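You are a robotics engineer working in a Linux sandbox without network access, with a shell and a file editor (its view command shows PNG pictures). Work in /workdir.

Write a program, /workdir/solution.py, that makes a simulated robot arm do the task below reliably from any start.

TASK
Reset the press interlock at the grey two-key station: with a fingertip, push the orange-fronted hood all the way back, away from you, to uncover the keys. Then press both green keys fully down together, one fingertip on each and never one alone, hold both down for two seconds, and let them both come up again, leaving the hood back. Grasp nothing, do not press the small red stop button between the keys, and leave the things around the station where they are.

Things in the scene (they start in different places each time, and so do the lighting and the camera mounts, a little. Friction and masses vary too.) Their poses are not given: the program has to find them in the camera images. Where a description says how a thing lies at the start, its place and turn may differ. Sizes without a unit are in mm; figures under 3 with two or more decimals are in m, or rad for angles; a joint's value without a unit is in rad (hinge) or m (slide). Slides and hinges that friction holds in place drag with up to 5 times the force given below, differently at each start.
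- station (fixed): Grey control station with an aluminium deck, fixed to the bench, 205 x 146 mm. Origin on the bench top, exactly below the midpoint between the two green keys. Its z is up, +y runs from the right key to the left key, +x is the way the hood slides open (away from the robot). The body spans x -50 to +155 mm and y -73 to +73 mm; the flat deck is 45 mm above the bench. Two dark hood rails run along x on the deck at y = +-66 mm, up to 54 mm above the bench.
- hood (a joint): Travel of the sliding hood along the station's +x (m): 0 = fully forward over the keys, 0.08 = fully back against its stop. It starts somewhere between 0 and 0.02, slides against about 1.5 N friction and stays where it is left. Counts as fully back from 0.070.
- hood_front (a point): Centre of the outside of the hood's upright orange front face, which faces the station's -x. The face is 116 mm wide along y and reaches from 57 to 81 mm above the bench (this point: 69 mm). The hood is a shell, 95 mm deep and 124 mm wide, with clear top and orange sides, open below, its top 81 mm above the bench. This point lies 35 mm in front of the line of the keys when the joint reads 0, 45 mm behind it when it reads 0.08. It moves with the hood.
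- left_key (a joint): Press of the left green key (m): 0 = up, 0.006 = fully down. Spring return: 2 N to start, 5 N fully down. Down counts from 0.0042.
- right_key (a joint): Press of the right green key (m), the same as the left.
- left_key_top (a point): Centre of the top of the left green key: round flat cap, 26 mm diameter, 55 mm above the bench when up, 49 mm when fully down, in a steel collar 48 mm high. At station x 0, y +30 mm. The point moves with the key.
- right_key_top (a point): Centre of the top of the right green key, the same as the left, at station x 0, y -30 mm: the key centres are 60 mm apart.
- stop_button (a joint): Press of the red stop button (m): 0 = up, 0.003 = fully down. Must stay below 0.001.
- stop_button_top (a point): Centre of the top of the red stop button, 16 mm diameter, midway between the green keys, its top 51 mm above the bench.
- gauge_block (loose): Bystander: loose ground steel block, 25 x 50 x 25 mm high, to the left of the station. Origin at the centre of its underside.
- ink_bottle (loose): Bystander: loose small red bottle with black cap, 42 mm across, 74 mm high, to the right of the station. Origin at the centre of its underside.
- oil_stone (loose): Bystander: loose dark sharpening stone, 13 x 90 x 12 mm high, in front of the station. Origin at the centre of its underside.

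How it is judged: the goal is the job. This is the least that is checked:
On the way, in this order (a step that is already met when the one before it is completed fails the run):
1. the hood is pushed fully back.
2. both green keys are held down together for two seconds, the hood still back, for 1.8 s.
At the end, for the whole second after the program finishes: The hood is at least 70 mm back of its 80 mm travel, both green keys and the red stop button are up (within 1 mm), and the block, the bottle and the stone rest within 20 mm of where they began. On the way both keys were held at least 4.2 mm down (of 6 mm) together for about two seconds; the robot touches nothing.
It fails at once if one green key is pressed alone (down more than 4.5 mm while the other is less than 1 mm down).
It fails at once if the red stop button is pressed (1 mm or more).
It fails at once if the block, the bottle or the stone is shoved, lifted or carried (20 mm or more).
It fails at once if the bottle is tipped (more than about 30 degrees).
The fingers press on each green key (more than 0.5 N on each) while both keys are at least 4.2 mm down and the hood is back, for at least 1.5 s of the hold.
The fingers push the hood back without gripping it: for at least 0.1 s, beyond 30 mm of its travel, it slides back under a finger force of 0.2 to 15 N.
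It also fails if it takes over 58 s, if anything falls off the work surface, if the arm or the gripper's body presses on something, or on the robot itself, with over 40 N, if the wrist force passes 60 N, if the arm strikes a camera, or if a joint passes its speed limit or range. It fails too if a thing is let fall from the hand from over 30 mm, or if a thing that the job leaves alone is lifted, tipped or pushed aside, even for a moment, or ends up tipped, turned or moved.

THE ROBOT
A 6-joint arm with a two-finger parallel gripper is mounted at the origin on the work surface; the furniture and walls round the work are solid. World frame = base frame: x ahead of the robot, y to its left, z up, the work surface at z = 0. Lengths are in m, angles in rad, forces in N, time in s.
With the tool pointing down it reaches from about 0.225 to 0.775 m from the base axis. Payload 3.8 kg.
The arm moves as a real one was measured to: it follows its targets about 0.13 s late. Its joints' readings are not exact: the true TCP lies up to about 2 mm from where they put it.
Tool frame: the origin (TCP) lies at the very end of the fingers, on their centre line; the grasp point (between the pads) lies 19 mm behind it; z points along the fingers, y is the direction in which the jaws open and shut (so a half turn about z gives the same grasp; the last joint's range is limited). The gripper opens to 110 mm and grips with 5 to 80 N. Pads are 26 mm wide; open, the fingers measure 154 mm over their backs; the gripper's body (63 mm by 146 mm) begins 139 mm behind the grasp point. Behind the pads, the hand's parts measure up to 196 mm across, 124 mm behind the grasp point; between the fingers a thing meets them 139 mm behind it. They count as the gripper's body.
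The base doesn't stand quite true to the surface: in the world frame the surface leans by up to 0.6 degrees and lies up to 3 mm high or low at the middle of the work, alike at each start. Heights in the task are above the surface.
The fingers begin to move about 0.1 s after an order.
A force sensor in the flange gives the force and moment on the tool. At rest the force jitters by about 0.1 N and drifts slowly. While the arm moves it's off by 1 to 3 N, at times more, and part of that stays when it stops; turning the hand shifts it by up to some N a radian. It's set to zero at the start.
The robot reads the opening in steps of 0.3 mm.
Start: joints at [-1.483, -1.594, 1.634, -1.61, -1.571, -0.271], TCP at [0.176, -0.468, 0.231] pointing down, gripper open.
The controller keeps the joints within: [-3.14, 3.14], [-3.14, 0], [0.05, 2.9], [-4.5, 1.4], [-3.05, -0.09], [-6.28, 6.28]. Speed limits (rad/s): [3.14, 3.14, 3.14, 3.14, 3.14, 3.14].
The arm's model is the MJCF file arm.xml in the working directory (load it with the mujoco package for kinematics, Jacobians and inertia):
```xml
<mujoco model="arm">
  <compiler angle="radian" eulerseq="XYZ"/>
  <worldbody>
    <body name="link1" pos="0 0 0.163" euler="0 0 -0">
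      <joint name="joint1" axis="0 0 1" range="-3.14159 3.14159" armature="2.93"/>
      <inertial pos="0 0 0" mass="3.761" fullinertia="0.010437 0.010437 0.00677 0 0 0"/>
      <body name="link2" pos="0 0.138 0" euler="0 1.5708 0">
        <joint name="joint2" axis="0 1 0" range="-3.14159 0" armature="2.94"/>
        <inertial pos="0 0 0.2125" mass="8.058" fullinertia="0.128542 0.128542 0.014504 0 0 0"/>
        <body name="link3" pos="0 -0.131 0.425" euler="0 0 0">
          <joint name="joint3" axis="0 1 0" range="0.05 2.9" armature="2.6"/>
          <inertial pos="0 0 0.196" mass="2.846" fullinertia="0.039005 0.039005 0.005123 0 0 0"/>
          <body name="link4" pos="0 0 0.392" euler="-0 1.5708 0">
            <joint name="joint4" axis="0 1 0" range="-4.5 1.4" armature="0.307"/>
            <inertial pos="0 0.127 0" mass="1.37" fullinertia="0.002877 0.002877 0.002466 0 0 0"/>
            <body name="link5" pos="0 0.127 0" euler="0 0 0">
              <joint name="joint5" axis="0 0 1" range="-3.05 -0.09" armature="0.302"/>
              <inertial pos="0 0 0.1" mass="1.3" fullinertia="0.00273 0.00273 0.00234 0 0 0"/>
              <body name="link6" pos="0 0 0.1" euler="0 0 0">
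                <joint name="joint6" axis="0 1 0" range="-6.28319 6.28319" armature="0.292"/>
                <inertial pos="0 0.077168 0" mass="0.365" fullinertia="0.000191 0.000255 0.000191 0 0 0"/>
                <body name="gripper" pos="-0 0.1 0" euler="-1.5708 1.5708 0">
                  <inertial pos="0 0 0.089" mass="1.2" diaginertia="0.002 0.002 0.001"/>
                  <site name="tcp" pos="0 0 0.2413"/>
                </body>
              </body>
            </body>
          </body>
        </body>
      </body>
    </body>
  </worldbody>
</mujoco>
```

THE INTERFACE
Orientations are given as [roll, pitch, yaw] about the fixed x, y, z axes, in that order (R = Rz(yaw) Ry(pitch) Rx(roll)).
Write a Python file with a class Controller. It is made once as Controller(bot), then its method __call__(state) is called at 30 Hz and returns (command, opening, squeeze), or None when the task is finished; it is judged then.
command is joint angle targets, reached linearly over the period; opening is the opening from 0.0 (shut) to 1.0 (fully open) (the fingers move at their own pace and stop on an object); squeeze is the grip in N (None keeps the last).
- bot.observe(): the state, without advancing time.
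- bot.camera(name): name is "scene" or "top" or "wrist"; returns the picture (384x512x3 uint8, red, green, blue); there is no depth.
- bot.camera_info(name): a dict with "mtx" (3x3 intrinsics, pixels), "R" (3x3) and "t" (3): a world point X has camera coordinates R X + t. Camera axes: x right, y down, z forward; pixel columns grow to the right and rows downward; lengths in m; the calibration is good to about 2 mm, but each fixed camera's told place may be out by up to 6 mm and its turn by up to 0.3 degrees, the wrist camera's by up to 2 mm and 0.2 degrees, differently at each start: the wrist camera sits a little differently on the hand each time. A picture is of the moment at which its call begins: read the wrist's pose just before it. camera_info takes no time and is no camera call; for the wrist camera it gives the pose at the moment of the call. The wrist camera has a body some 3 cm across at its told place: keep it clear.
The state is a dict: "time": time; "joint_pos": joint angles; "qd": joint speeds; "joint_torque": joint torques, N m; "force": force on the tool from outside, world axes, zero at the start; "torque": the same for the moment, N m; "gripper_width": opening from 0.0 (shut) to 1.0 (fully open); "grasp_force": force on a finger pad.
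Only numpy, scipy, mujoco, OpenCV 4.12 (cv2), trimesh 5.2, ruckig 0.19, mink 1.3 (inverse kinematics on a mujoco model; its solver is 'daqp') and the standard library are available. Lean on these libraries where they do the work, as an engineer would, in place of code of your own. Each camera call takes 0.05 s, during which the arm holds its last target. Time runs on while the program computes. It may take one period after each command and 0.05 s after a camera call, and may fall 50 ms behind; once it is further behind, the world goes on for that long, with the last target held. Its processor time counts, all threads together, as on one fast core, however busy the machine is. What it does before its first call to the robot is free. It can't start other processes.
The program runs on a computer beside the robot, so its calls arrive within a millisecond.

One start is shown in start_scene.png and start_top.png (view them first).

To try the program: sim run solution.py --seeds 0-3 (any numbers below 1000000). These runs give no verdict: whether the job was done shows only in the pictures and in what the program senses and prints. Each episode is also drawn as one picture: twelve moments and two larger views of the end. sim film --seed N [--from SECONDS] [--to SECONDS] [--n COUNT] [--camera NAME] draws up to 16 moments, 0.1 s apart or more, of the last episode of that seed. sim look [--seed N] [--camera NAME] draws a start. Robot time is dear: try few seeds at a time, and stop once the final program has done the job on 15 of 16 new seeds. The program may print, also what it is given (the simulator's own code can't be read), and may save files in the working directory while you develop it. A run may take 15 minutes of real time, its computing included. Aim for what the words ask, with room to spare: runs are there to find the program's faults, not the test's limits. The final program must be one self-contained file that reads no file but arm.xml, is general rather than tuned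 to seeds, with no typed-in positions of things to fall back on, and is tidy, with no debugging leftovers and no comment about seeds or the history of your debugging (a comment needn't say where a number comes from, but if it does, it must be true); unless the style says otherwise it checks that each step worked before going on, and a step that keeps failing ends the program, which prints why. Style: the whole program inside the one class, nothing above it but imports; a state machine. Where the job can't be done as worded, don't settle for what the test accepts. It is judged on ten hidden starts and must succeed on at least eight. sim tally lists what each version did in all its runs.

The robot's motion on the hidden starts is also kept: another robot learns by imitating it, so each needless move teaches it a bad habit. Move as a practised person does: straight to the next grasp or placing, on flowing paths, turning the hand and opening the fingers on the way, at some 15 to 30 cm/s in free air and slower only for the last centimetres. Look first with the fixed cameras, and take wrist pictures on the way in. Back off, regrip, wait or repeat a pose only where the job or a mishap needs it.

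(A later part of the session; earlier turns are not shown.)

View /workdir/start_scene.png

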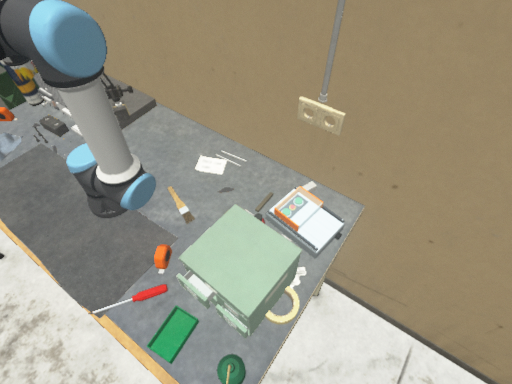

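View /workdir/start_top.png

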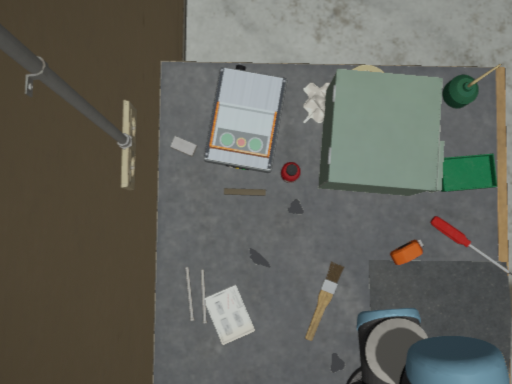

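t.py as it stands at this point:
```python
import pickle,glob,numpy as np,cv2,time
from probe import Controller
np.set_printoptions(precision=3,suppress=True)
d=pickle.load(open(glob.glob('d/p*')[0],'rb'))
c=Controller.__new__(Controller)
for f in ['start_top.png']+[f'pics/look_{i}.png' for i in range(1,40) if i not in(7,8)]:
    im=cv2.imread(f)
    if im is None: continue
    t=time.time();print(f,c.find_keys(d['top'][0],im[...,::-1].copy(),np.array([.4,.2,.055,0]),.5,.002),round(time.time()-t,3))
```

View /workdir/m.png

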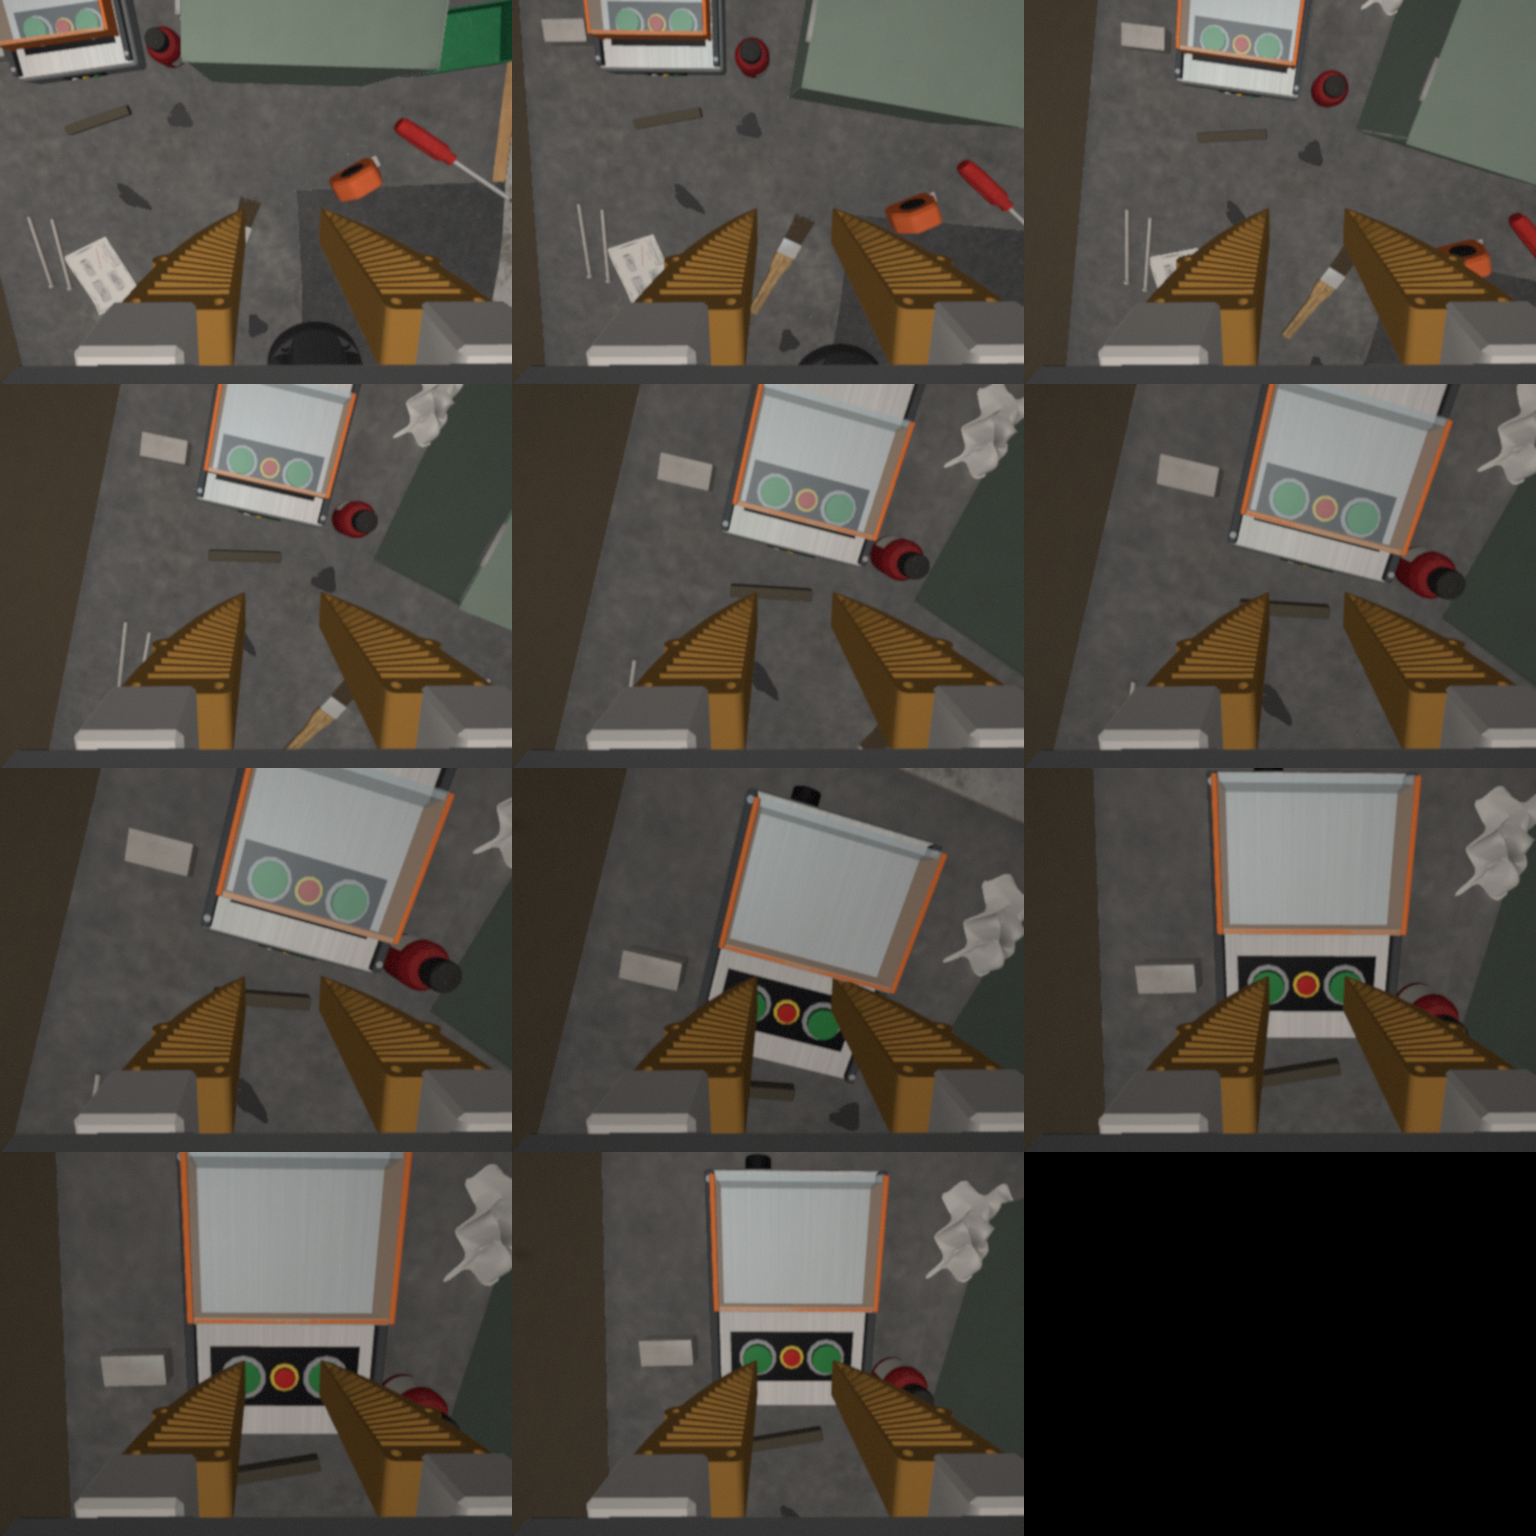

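```bash
cd /workdir; cat > solution.py <<'E'
from collections import deque
from itertools import combinations

import cv2
import mink
import mujoco
import numpy as np
from scipy.interpolate import BSpline
from scipy.spatial.transform import Rotation


class Controller:
    """Resets the two-key interlock: slides the hood back, then holds both keys down.

    States: locate > approach > push > reach_keys > press > hold > release.
    Each state is a method that runs once a period and returns the next state.
    Poses are (x, y, z, yaw). Hand poses are in the station's frame, with the fingers
    pointing down; at yaw 0 the jaws open along the line of the keys.
    """

    DT = 1 / 30

    # The station (m).
    KEY_SPACING = 0.060
    KEY_RADIUS = 0.013
    KEY_TOP = 0.055
    KEY_TRAVEL = 0.006
    STOP_RADIUS = 0.008
    FACE_FORWARD = -0.035  # x of the hood's front face at the two ends of its travel
    FACE_BACK = 0.045

    # The hand (m, rad).
    FULL_GAP = 0.110
    GAP = 0.055  # puts one fingertip on each key
    PAD_WIDTH = 0.026
    TWIST = np.radians(15)  # makes the right fingertip lead, so that it alone meets the hood
    LEAD = GAP / 2 * np.sin(TWIST) + PAD_WIDTH / 2 * np.cos(TWIST)

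    # Paths (m).
    BASE_CLEARANCE = 0.35  # radius at which the hand passes the robot's base
    LOOK_Z = 0.16  # the wrist picture is taken on the way down through this height
    PUSH_Z = 0.067  # above the keys, below the top of the hood
    HOVER_Z = 0.062
    CLEAR_Z = 0.10
    TOLERANCE = 0.006  # how far from its expected place a contact may come

    # Speeds (m/s) and acceleration (m/s^2).
    AIR_SPEED = 0.28
    PUSH_SPEED = 0.08
    FEEL_SPEED = 0.012
    ACCEL = 0.6

    # Forces (N), summed over the fingers.
    TOUCH_FORCE = 1.0
    STOP_RISE = 2.5  # rise above the sliding friction that marks the hood's stop
    JAM_FORCE = 14.0
    BOTH_KEYS_FORCE = 4.2  # early in the stroke one key gives less than this, two give more
    BOTTOM_FORCE = 11.5  # more than the two springs give when fully down
    HOLD_FORCE = 15.0
    COLLISION_FORCE = 30.0

    GIVE = 0.0016  # flex of the arm and fingers at about the holding force (m)
    FORCE_GAIN = 0.0003  # m/s per N
    HOLD_TIME = 2.1
    TRIES = 3

    def __init__(self, bot):
        self.bot = bot
        model = mujoco.MjModel.from_xml_path("arm.xml")
        self.commanded = mink.Configuration(model)
        self.measured = mink.Configuration(model)
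        self.task = mink.FrameTask("tcp", "site", position_cost=1.0, orientation_cost=0.3)
        self.obs = bot.observe()
        self.commanded.update(self.obs["joint_pos"])

        self.station = np.zeros(4)  # frame in which the hand moves; glides towards station_seen
        self.station_seen = np.zeros(4)
        self.target = self.hand_pose()
        self.path = deque()
        self.force_bias = np.array(self.obs["force"])
        self.failures = 0
        self.blind_looks = 0
        self.aligned = False
        self.sliding_forces = []
        self.touch_z = None
        self.down_since = None
        self.outcome = "Done: the hood is back and both keys were held down and released."
        self.state = self.locate
        self.entered = self.obs["time"]

    def __call__(self, state):
        self.obs = state
        self.station += 0.2 * (self.station_seen - self.station)
        following = self.lift_off("the hand ran into something") if self.collided() else self.state()
        if following is None:
            print(self.outcome)
            return None
        if following != self.state:
            self.state, self.entered = following, state["time"]
        return self.joint_targets(), self.GAP / self.FULL_GAP, None

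    # ---------------------------------------------------------------- states

    def locate(self):
        """Find the station in the top camera and set off."""
        info = self.bot.camera_info("top")
        eye, sight = -info["R"].T @ info["t"], info["R"][2]
        centre = eye + sight * (self.KEY_TOP - eye[2]) / sight[2]
        found = self.find_station(info, self.bot.camera("top"), centre[:2], 0.55, 0.002)
        if found is None:
            return self.look_again("top")
        self.station, self.station_seen = found, found.copy()
        self.target = self.hand_pose()
        self.plan_approach(self.way_round_base())
        return self.approach

    def approach(self):
        """Sweep down in front of the hood, correcting the aim from a wrist picture on the way."""
        self.follow_path()
        hand = self.hand_pose()
        in_front = hand[0] < self.FACE_FORWARD - self.LEAD - self.TOLERANCE
        if not self.aligned:
            if hand[2] > self.LOOK_Z or self.target[2] >= hand[2] or not in_front:
                return self.approach
            info = self.bot.camera_info("wrist")
            found = self.find_station(info, self.bot.camera("wrist"), self.station[:2], 0.08, 0.001)
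            if found is None:
                return self.look_again("wrist")
            self.station_seen, self.aligned = found, True
        if not in_front:
            self.sliding_forces = []
            return self.push
        if self.finger_force() > self.TOUCH_FORCE:
            return self.retry("a finger touched something short of the hood")
        return self.approach

    def push(self):
        """Slide the hood until its stop is felt where the stop should be."""
        if not self.follow_path():
            self.target[0] += self.FEEL_SPEED * self.DT
        force = self.finger_force()
        to_go = self.FACE_BACK - self.LEAD - self.hand_pose()[0]
        if to_go > self.TOLERANCE:
            if force > self.JAM_FORCE:
                return self.retry("the hood jammed before it was fully back")
            if force > 0:
                self.sliding_forces.append(force)
        elif force > np.median(self.sliding_forces or [0]) + self.STOP_RISE:
            self.target[0] = self.hand_pose()[0]
            self.plan([[0.01, 0, self.PUSH_Z, self.TWIST / 2], [0, 0, self.PUSH_Z, 0],
                       [0, 0, self.HOVER_Z, 0]], self.FEEL_SPEED)
            return self.reach_keys
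        elif to_go < -self.TOLERANCE:
            return self.retry("the hood's stop was not felt")
        return self.push

    def reach_keys(self):
        """Square the hand over the keys and come down until the fingertips touch them."""
        if self.follow_path():
            return self.reach_keys
        self.target[2] -= self.FEEL_SPEED * self.DT
        z = self.hand_pose()[2]
        if self.finger_force() > self.TOUCH_FORCE:
            if z > self.KEY_TOP + self.TOLERANCE:
                return self.retry("a finger touched something above the keys")
            self.touch_z = z
            return self.press
        if z < self.KEY_TOP - self.TOLERANCE:
            return self.retry("the keys were not felt")
        return self.reach_keys

    def press(self):
        """Take the keys through their travel, making sure early on that both are moving."""
        depth = self.touch_z - self.hand_pose()[2]
        if depth > self.KEY_TRAVEL / 5 and self.finger_force() < self.BOTH_KEYS_FORCE:
            return self.retry("only one key was under the fingers")
        bottom = self.touch_z - self.KEY_TRAVEL - self.GIVE
        self.target[2] = max(bottom, self.target[2] - self.FEEL_SPEED * self.DT)
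        if self.target[2] > bottom and self.finger_force() < self.HOLD_FORCE:
            return self.press
        self.down_since = None
        return self.hold

    def hold(self):
        """Keep the keys on their stops; the time counts only while they are fully down."""
        now, force = self.obs["time"], self.finger_force()
        if now - self.entered > 0.2:  # the arm has caught up with its target
            self.target[2] -= self.FORCE_GAIN * (self.HOLD_FORCE - force) * self.DT
        depth = self.touch_z - self.hand_pose()[2]
        if force < self.BOTTOM_FORCE or depth < 0.85 * self.KEY_TRAVEL:
            self.down_since = None
            if now - self.entered > 2.0:
                return self.retry("the keys did not stay fully down")
        elif self.down_since is None:
            self.down_since = now
        elif now - self.down_since >= self.HOLD_TIME:
            return self.lift_off()
        return self.hold

    def release(self):
        """Lift straight off and finish once the hand is at rest and touches nothing."""
        if self.follow_path():
            return self.release
        if np.abs(self.obs["qd"]).max() < 0.02 and self.finger_force() < self.TOUCH_FORCE:
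            return None
        if self.obs["time"] - self.entered > 3.0:
            self.outcome = "Stopped: the hand did not come free."
            return None
        return self.release

    # ---------------------------------------------------------------- transitions

    def lift_off(self, trouble=None):
        """Plan the last move; with a trouble given, the job is abandoned."""
        if trouble:
            self.outcome = f"Stopped: {trouble}."
            self.target = self.hand_pose()
        above = self.target.copy()
        above[2] = max(self.CLEAR_Z, above[2] + 0.02)
        self.plan([above], 0.0)
        return self.release

    def look_again(self, camera):
        self.blind_looks += 1
        if self.blind_looks < self.TRIES:
            return self.state
        trouble = f"the keys were not found in the {camera} camera"
        if self.state == self.locate:
            self.outcome = f"Stopped: {trouble}."
            return None
        return self.retry(trouble)

    def retry(self, trouble):
        """Rise clear of the station and come in again with a fresh look."""
        self.failures += 1
        if self.failures >= self.TRIES:
            return self.lift_off(trouble)
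        print(f"Trying again: {trouble}.")
        self.target = self.hand_pose()
        x, y, z, yaw = self.target
        self.plan_approach([[x - 0.003, y, z + 0.03, yaw], [x - 0.01, y, self.LOOK_Z + 0.03, yaw]])
        return self.approach

    # ---------------------------------------------------------------- sensing

    def finger_force(self):
        """Load on both fingers together; the pad reading is their mean."""
        return 2 * self.obs["grasp_force"]

    def collided(self):
        """Watch the wrist force, tracking its drift while the fingers are free."""
        load = self.obs["force"] - self.force_bias
        if self.finger_force() < self.TOUCH_FORCE:
            self.force_bias += 0.03 * load
        return self.state != self.release and np.linalg.norm(load) > self.COLLISION_FORCE

    def hand_pose(self):
        self.measured.update(self.obs["joint_pos"])
        tool = self.measured.get_transform_frame_to_world("tcp", "site").as_matrix()
        return self.from_world(np.r_[tool[:3, 3], np.arctan2(-tool[1, 0], -tool[0, 0])])

    def find_station(self, info, image, centre, reach, pitch):
        """World pose of the station, or None: two green discs with a red one midway.

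        The picture is first resampled to a plan of the plane of the key tops, within
        `reach` of `centre`, at `pitch` metres a pixel.
        """
        size = int(2 * reach / pitch)
        corner = np.r_[centre - reach, self.KEY_TOP]
        homography = info["mtx"] @ np.c_[info["R"][:, :2] * pitch, info["R"] @ corner + info["t"]]
        plan = cv2.warpPerspective(image, homography, (size, size),
                                   flags=cv2.INTER_LINEAR | cv2.WARP_INVERSE_MAP)
        r, g, b = cv2.split(plan.astype(np.float32))
        brightness = r + g + b + 60
        keys = self.find_discs((g - (r + b) / 2) / brightness, self.KEY_RADIUS / pitch)
        red = cv2.GaussianBlur((r - g) / brightness, None, 0.4 * self.STOP_RADIUS / pitch)

        best, least_redness = None, 0.02
        for one, other in combinations(keys, 2):
            if abs(np.linalg.norm(one - other) * pitch - self.KEY_SPACING) > self.TOLERANCE:
                continue
            at = np.rint([one, (one + other) / 2, other]).astype(int)
            at_one, between, at_other = red[at[:, 1], at[:, 0]]
            redness = between - max(at_one, at_other)
            if redness > least_redness:
                best, least_redness = (one, other), redness
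        if best is None:
            return None
        middle = corner[:2] + pitch * np.mean(best, axis=0)
        along = best[0] - best[1]
        ahead = np.array([along[1], -along[0]])
        ahead *= np.sign(ahead @ middle)  # the hood slides away from the robot
        return np.r_[middle, 0.0, np.arctan2(ahead[1], ahead[0])]

    @staticmethod
    def find_discs(colour, radius):
        """Centres (column, row) of discs that exceed their surroundings on every side."""
        n = int(1.35 * radius) + 1
        rows, cols = np.mgrid[-n:n + 1, -n:n + 1]
        distance = np.hypot(rows, cols)
        ring = np.abs(distance - 1.35 * radius) < 0.5
        core = cv2.GaussianBlur(colour, None, 0.4 * radius)
        fine = cv2.GaussianBlur(colour, None, 0.15 * radius)
        contrast = core - cv2.dilate(fine, ring.astype(np.uint8))
        peaks = (contrast > 0.015) & (contrast == cv2.dilate(contrast, np.ones((n, n), np.uint8)))
        centres = []
        for row, col in np.argwhere(peaks[n:-n, n:-n]) + n:
            patch = fine[row - n:row + n + 1, col - n:col + n + 1]
            level = (core[row, col] + np.median(patch[ring])) / 2
            inside = (patch > level) & (distance < 1.35 * radius)
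            if inside.any():
                centres.append(np.array([col + cols[inside].mean(), row + rows[inside].mean()]))
        return centres

    # ---------------------------------------------------------------- motion

    def way_round_base(self):
        """Control points that carry the hand, at its present height, round the base to the station."""
        start, end = self.to_world(self.target), self.station
        bearings = np.linspace(np.arctan2(start[1], start[0]), np.arctan2(end[1], end[0]), 4)
        yaws = np.linspace(start[3], end[3] + self.TWIST, 4)
        return [self.from_world([self.BASE_CLEARANCE * np.cos(bearing),
                                 self.BASE_CLEARANCE * np.sin(bearing), start[2], yaw])
                for bearing, yaw in zip(bearings[1:3], yaws[1:3])]

    def plan_approach(self, lead_in):
        """One curve down in front of the hood and on through the push to just short of the stop."""
        contact = self.FACE_FORWARD - self.LEAD
        swoop = [(contact - 0.06, self.LOOK_Z + 0.05), (contact - 0.04, self.LOOK_Z - 0.04),
                 (contact - 0.035, self.PUSH_Z), (contact - 0.01, self.PUSH_Z),
                 (contact + 0.01, self.PUSH_Z), (self.FACE_BACK - self.LEAD - 0.003, self.PUSH_Z)]
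        self.plan(lead_in + [[x, 0, z, self.TWIST] for x, z in swoop], self.FEEL_SPEED, pushing=True)
        self.aligned, self.blind_looks = False, 0

    def plan(self, points, end_speed, pushing=False):
        """Lay a B-spline from the present target over control points and sample it once a period."""
        points = np.array([self.target, *points])
        degree = min(3, len(points) - 1)
        knots = np.r_[np.zeros(degree), np.linspace(0, 1, len(points) - degree + 1), np.ones(degree)]
        curve = BSpline(knots, points, degree)(np.linspace(0, 1, 400))
        steps = np.diff(curve, axis=0) * [1, 1, 1, self.GAP / 2]
        lengths = np.linalg.norm(steps, axis=1)
        run = np.r_[0, np.cumsum(lengths)]
        bend = np.linalg.norm(np.diff(steps / lengths[:, None], axis=0), axis=1) / lengths[1:]

        limit = np.r_[0, np.minimum(self.AIR_SPEED, np.sqrt(self.ACCEL / (bend + 1e-6))), end_speed]
        if pushing:
            low = curve[:, 2] < self.PUSH_Z + 0.002
            limit[low] = np.minimum(limit[low], self.PUSH_SPEED)
        speed = np.sqrt((limit ** 2 + 2 * self.ACCEL * np.abs(run[:, None] - run)).min(axis=1))
        times = np.r_[0, np.cumsum(2 * lengths / (speed[1:] + speed[:-1]))]
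        ticks = np.arange(self.DT, times[-1] + self.DT, self.DT)
        self.path = deque(np.column_stack([np.interp(ticks, times, axis) for axis in curve.T]))

    def follow_path(self):
        """Advance the target along the planned path; False once it is used up."""
        if not self.path:
            return False
        self.target = self.path.popleft()
        return True

    def joint_targets(self):
        pose = self.to_world(self.target)
        tool = np.eye(4)
        tool[:3, :3] = self.turn(pose[3]) @ np.diag([-1.0, 1.0, -1.0])
        tool[:3, 3] = pose[:3]
        self.task.set_target(mink.SE3.from_matrix(tool))
        for _ in range(3):
            step = mink.solve_ik(self.commanded, [self.task], 1.0, "daqp", damping=1e-9)
            self.commanded.integrate_inplace(step, 1.0)
        return self.commanded.q

    def to_world(self, pose):
        return np.r_[self.turn(self.station[3]) @ pose[:3], pose[3]] + self.station

    def from_world(self, pose):
        offset = pose - self.station
        return np.r_[self.turn(-self.station[3]) @ offset[:3], offset[3]]

    @staticmethod
    def turn(yaw):
        return Rotation.from_euler("z", yaw).as_matrix()
E
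cat > t.py <<'E'
import pickle,glob,numpy as np,cv2,time,os
from solution import Controller
np.set_printoptions(precision=4,suppress=True)
d=pickle.load(open(glob.glob('d/p*')[0],'rb'))
class B:
    def observe(s): return d['state']
    def camera_info(s,n): return d[n][0]
    def camera(s,n): return im[...,::-1].copy()
for f in ['start_top.png']+[f'pics/look_{i}.png' for i in range(1,27) if i not in(7,8)]:
    im=cv2.imread(f); c=Controller(B()); t=time.time(); c.locate(); t=time.time()-t
    P=np.array(c.path); W=np.array([c.to_world(p) for p in P])
    case=np.linalg.norm(np.maximum(0,np.c_[.43-W[:,0],W[:,1]-.14,W[:,2]-.19]),axis=1)
    qs=[]
    for p in P: c.target=p; qs.append(c.joint_targets())
    qs=np.array(qs)
    print(c.station,f'{t:.3f}s T={len(P)/30:.1f} rmin={np.hypot(W[:,0],W[:,1]).min():.3f} case={case.min():.3f} low={np.linalg.norm(np.maximum(0,np.c_[.43-W[:,0],W[:,1]-.14]),axis=1)[W[:,2]<.2].min():.3f} z@-62={P[np.argmax(P[:,0]>-.062),2]:.4f} qd={np.abs(np.diff(qs,axis=0)).max()*30:.2f} q3max={qs[:,2].max():.2f}')
print(np.c_[P,np.r_[0,np.linalg.norm(np.diff(P[:,:3],axis=0),axis=1)*30]][::4])
log,pics=pickle.load(open(sorted(glob.glob('d/r*'))[0],'rb'))
for o,i,im,fr in pics[1:]:
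    t=time.time();print((-i['R'].T@i['t'])[2]-.222,c.find_station(i,im,fr[:2],.08,.001),round(time.time()-t,3))
E
python t.py
```

```text
[ 0.5334  0.326   0.     -0.1748] 0.015s T=5.3 rmin=0.332 case=0.058 low=0.146 z@-62=0.0670 qd=0.88 q3max=1.96
[0.5094 0.291  0.     0.0895] 0.010s T=5.0 rmin=0.332 case=0.061 low=0.099 z@-62=0.0670 qd=0.87 q3max=1.96
[0.5362 0.3513 0.     0.2978] 0.009s T=5.2 rmin=0.332 case=0.053 low=0.124 z@-62=0.0670 qd=0.87 q3max=1.96
[0.5382 0.3137 0.     0.3174] 0.010s T=5.0 rmin=0.334 case=0.044 low=0.093 z@-62=0.0670 qd=0.87 q3max=1.96
[0.488  0.324  0.     0.1183] 0.009s T=5.1 rmin=0.330 case=0.075 low=0.135 z@-62=0.0670 qd=0.88 q3max=1.96
[0.5145 0.3407 0.     0.4413] 0.010s T=5.1 rmin=0.332 case=0.056 low=0.109 z@-62=0.0670 qd=0.87 q3max=1.96
[0.3718 0.3092 0.     0.2174] 0.008s T=5.0 rmin=0.320 case=0.116 low=0.178 z@-62=0.0670 qd=0.90 q3max=2.17
[0.4758 0.2839 0.     0.1651] 0.008s T=5.0 rmin=0.330 case=0.077 low=0.101 z@-62=0.0670 qd=0.88 q3max=2.02
[0.5191 0.3447 0.     0.083 ] 0.009s T=5.2 rmin=0.331 case=0.064 low=0.141 z@-62=0.0670 qd=0.88 q3max=1.96
[ 0.4159  0.2888  0.     -0.0061] 0.008s T=5.0 rmin=0.324 case=0.108 low=0.149 z@-62=0.0670 qd=0.89 q3max=2.10
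[0.4519 0.2896 0.     0.1961] 0.008s T=5.0 rmin=0.328 case=0.090 low=0.116 z@-62=0.0670 qd=0.88 q3max=2.06
[0.5114 0.3425 0.     0.3689] 0.007s T=5.1 rmin=0.331 case=0.061 low=0.113 z@-62=0.0670 qd=0.88 q3max=1.96
[ 0.4174  0.2846  0.     -0.1588] 0.007s T=5.1 rmin=0.324 case=0.107 low=0.141 z@-62=0.2309 qd=0.89 q3max=2.09
[0.5411 0.3529 0.     0.3031] 0.008s T=5.2 rmin=0.333 case=0.051 low=0.123 z@-62=0.0670 qd=0.87 q3max=1.96
[0.5102 0.317  0.     0.1298] 0.008s T=5.1 rmin=0.331 case=0.064 low=0.116 z@-62=0.0670 qd=0.88 q3max=1.96
[0.4808 0.2803 0.     0.4658] 0.008s T=4.8 rmin=0.332 case=0.064 low=0.075 z@-62=0.0670 qd=0.87 q3max=2.03
[ 0.426  0.288  0.    -0.331] 0.008s T=5.2 rmin=0.325 case=0.102 low=0.141 z@-62=0.2311 qd=0.89 q3max=2.04
[0.5014 0.3157 0.     0.4501] 0.008s T=5.0 rmin=0.332 case=0.059 low=0.088 z@-62=0.0670 qd=0.87 q3max=1.96
[0.4061 0.2863 0.     0.4243] 0.008s T=4.9 rmin=0.325 case=0.107 low=0.132 z@-62=0.0670 qd=0.88 q3max=2.16
[0.3657 0.2619 0.     0.1085] 0.008s T=4.9 rmin=0.318 case=0.118 low=0.131 z@-62=0.0670 qd=0.90 q3max=2.24
[0.5147 0.3115 0.     0.1801] 0.008s T=5.1 rmin=0.332 case=0.060 low=0.105 z@-62=0.0670 qd=0.87 q3max=1.96
[0.4859 0.3436 0.     0.5363] 0.008s T=5.0 rmin=0.330 case=0.067 low=0.111 z@-62=0.0670 qd=0.88 q3max=1.96
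[ 0.4837  0.2879  0.     -0.2955] 0.009s T=5.2 rmin=0.330 case=0.076 low=0.136 z@-62=0.2311 qd=0.88 q3max=1.96
[0.4114 0.2848 0.     0.2074] 0.008s T=4.9 rmin=0.325 case=0.108 low=0.143 z@-62=0.0670 qd=0.88 q3max=2.14
[ 0.4776  0.2808  0.     -0.1288] 0.008s T=5.1 rmin=0.329 case=0.079 low=0.124 z@-62=0.0670 qd=0.88 q3max=1.98
[[-0.2029 -0.7795  0.2311 -1.08    0.    ]
 [-0.2007 -0.7716  0.2311 -1.067   0.0615]
 [-0.1964 -0.7553  0.2311 -1.04    0.1627]
 [-0.189  -0.727   0.2311 -0.9929  0.2521]
 [-0.1797 -0.6915  0.2311 -0.933   0.2797]
 [-0.1704 -0.6554  0.2311 -0.8712  0.2797]
 [-0.1612 -0.6192  0.2311 -0.8083  0.2797]
 [-0.1522 -0.583   0.231  -0.7441  0.2797]
 [-0.1435 -0.5468  0.2309 -0.6786  0.2797]
 [-0.1351 -0.5104  0.2308 -0.6114  0.2797]
 [-0.1272 -0.474   0.2306 -0.5427  0.2796]
 [-0.1199 -0.4374  0.2303 -0.4723  0.2796]
 [-0.1136 -0.4007  0.2298 -0.4005  0.2796]
 [-0.1085 -0.3638  0.2291 -0.3282  0.2796]
 [-0.1048 -0.3267  0.2282 -0.2568  0.2796]
 [-0.1025 -0.2895  0.2269 -0.1881  0.2797]
 [-0.1015 -0.2523  0.2252 -0.1229  0.2797]
 [-0.1014 -0.215   0.223  -0.0606  0.2797]
 [-0.1021 -0.1779  0.2201 -0.0009  0.2797]
 [-0.1034 -0.1408  0.2163  0.0565  0.2798]
 [-0.105  -0.1039  0.2111  0.1118  0.2798]
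 [-0.1066 -0.0674  0.2033  0.1649  0.2798]
 [-0.107  -0.034   0.1906  0.213   0.2489]
 [-0.1054 -0.0128  0.1738  0.2435  0.1832]
 [-0.1021 -0.0023  0.153   0.2585  0.1854]
 [-0.0966  0.      0.1228  0.2618  0.2611]
 [-0.0916  0.      0.0931  0.2618  0.1957]
 [-0.0857  0.      0.0747  0.2618  0.1157]
 [-0.0761  0.      0.068   0.2618  0.0799]
 [-0.0655  0.      0.067   0.2618  0.08  ]
 [-0.0548  0.      0.067   0.2618  0.08  ]
 [-0.0442  0.      0.067   0.2618  0.08  ]
 [-0.0335  0.      0.067   0.2618  0.08  ]
 [-0.0228  0.      0.067   0.2618  0.08  ]
 [-0.0122  0.      0.067   0.2618  0.08  ]
 [-0.0015  0.      0.067   0.2618  0.08  ]
 [ 0.0092  0.      0.067   0.2618  0.08  ]
 [ 0.0194  0.      0.067   0.2618  0.0692]]
0.22743034004867288 [0.5046 0.294  0.     0.1045] 0.002
0.22191894263437137 [0.5051 0.2937 0.     0.1039] 0.001
0.21038482312431386 [0.5052 0.2931 0.     0.1055] 0.001
0.17934171420672892 [0.5055 0.2928 0.     0.1041] 0.001
0.12673457758892778 [0.5059 0.2925 0.     0.1065] 0.001
0.08990740693977509 [0.5061 0.2924 0.     0.1067] 0.001
0.06690708905938605 [0.5061 0.2924 0.     0.1054] 0.001
0.066736575764729 None 0.001
0.06690463169405877 None 0.001
0.04794367731669494 None 0.001
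0.09988848211304782 [0.5074 0.2914 0.     0.1001] 0.001
```

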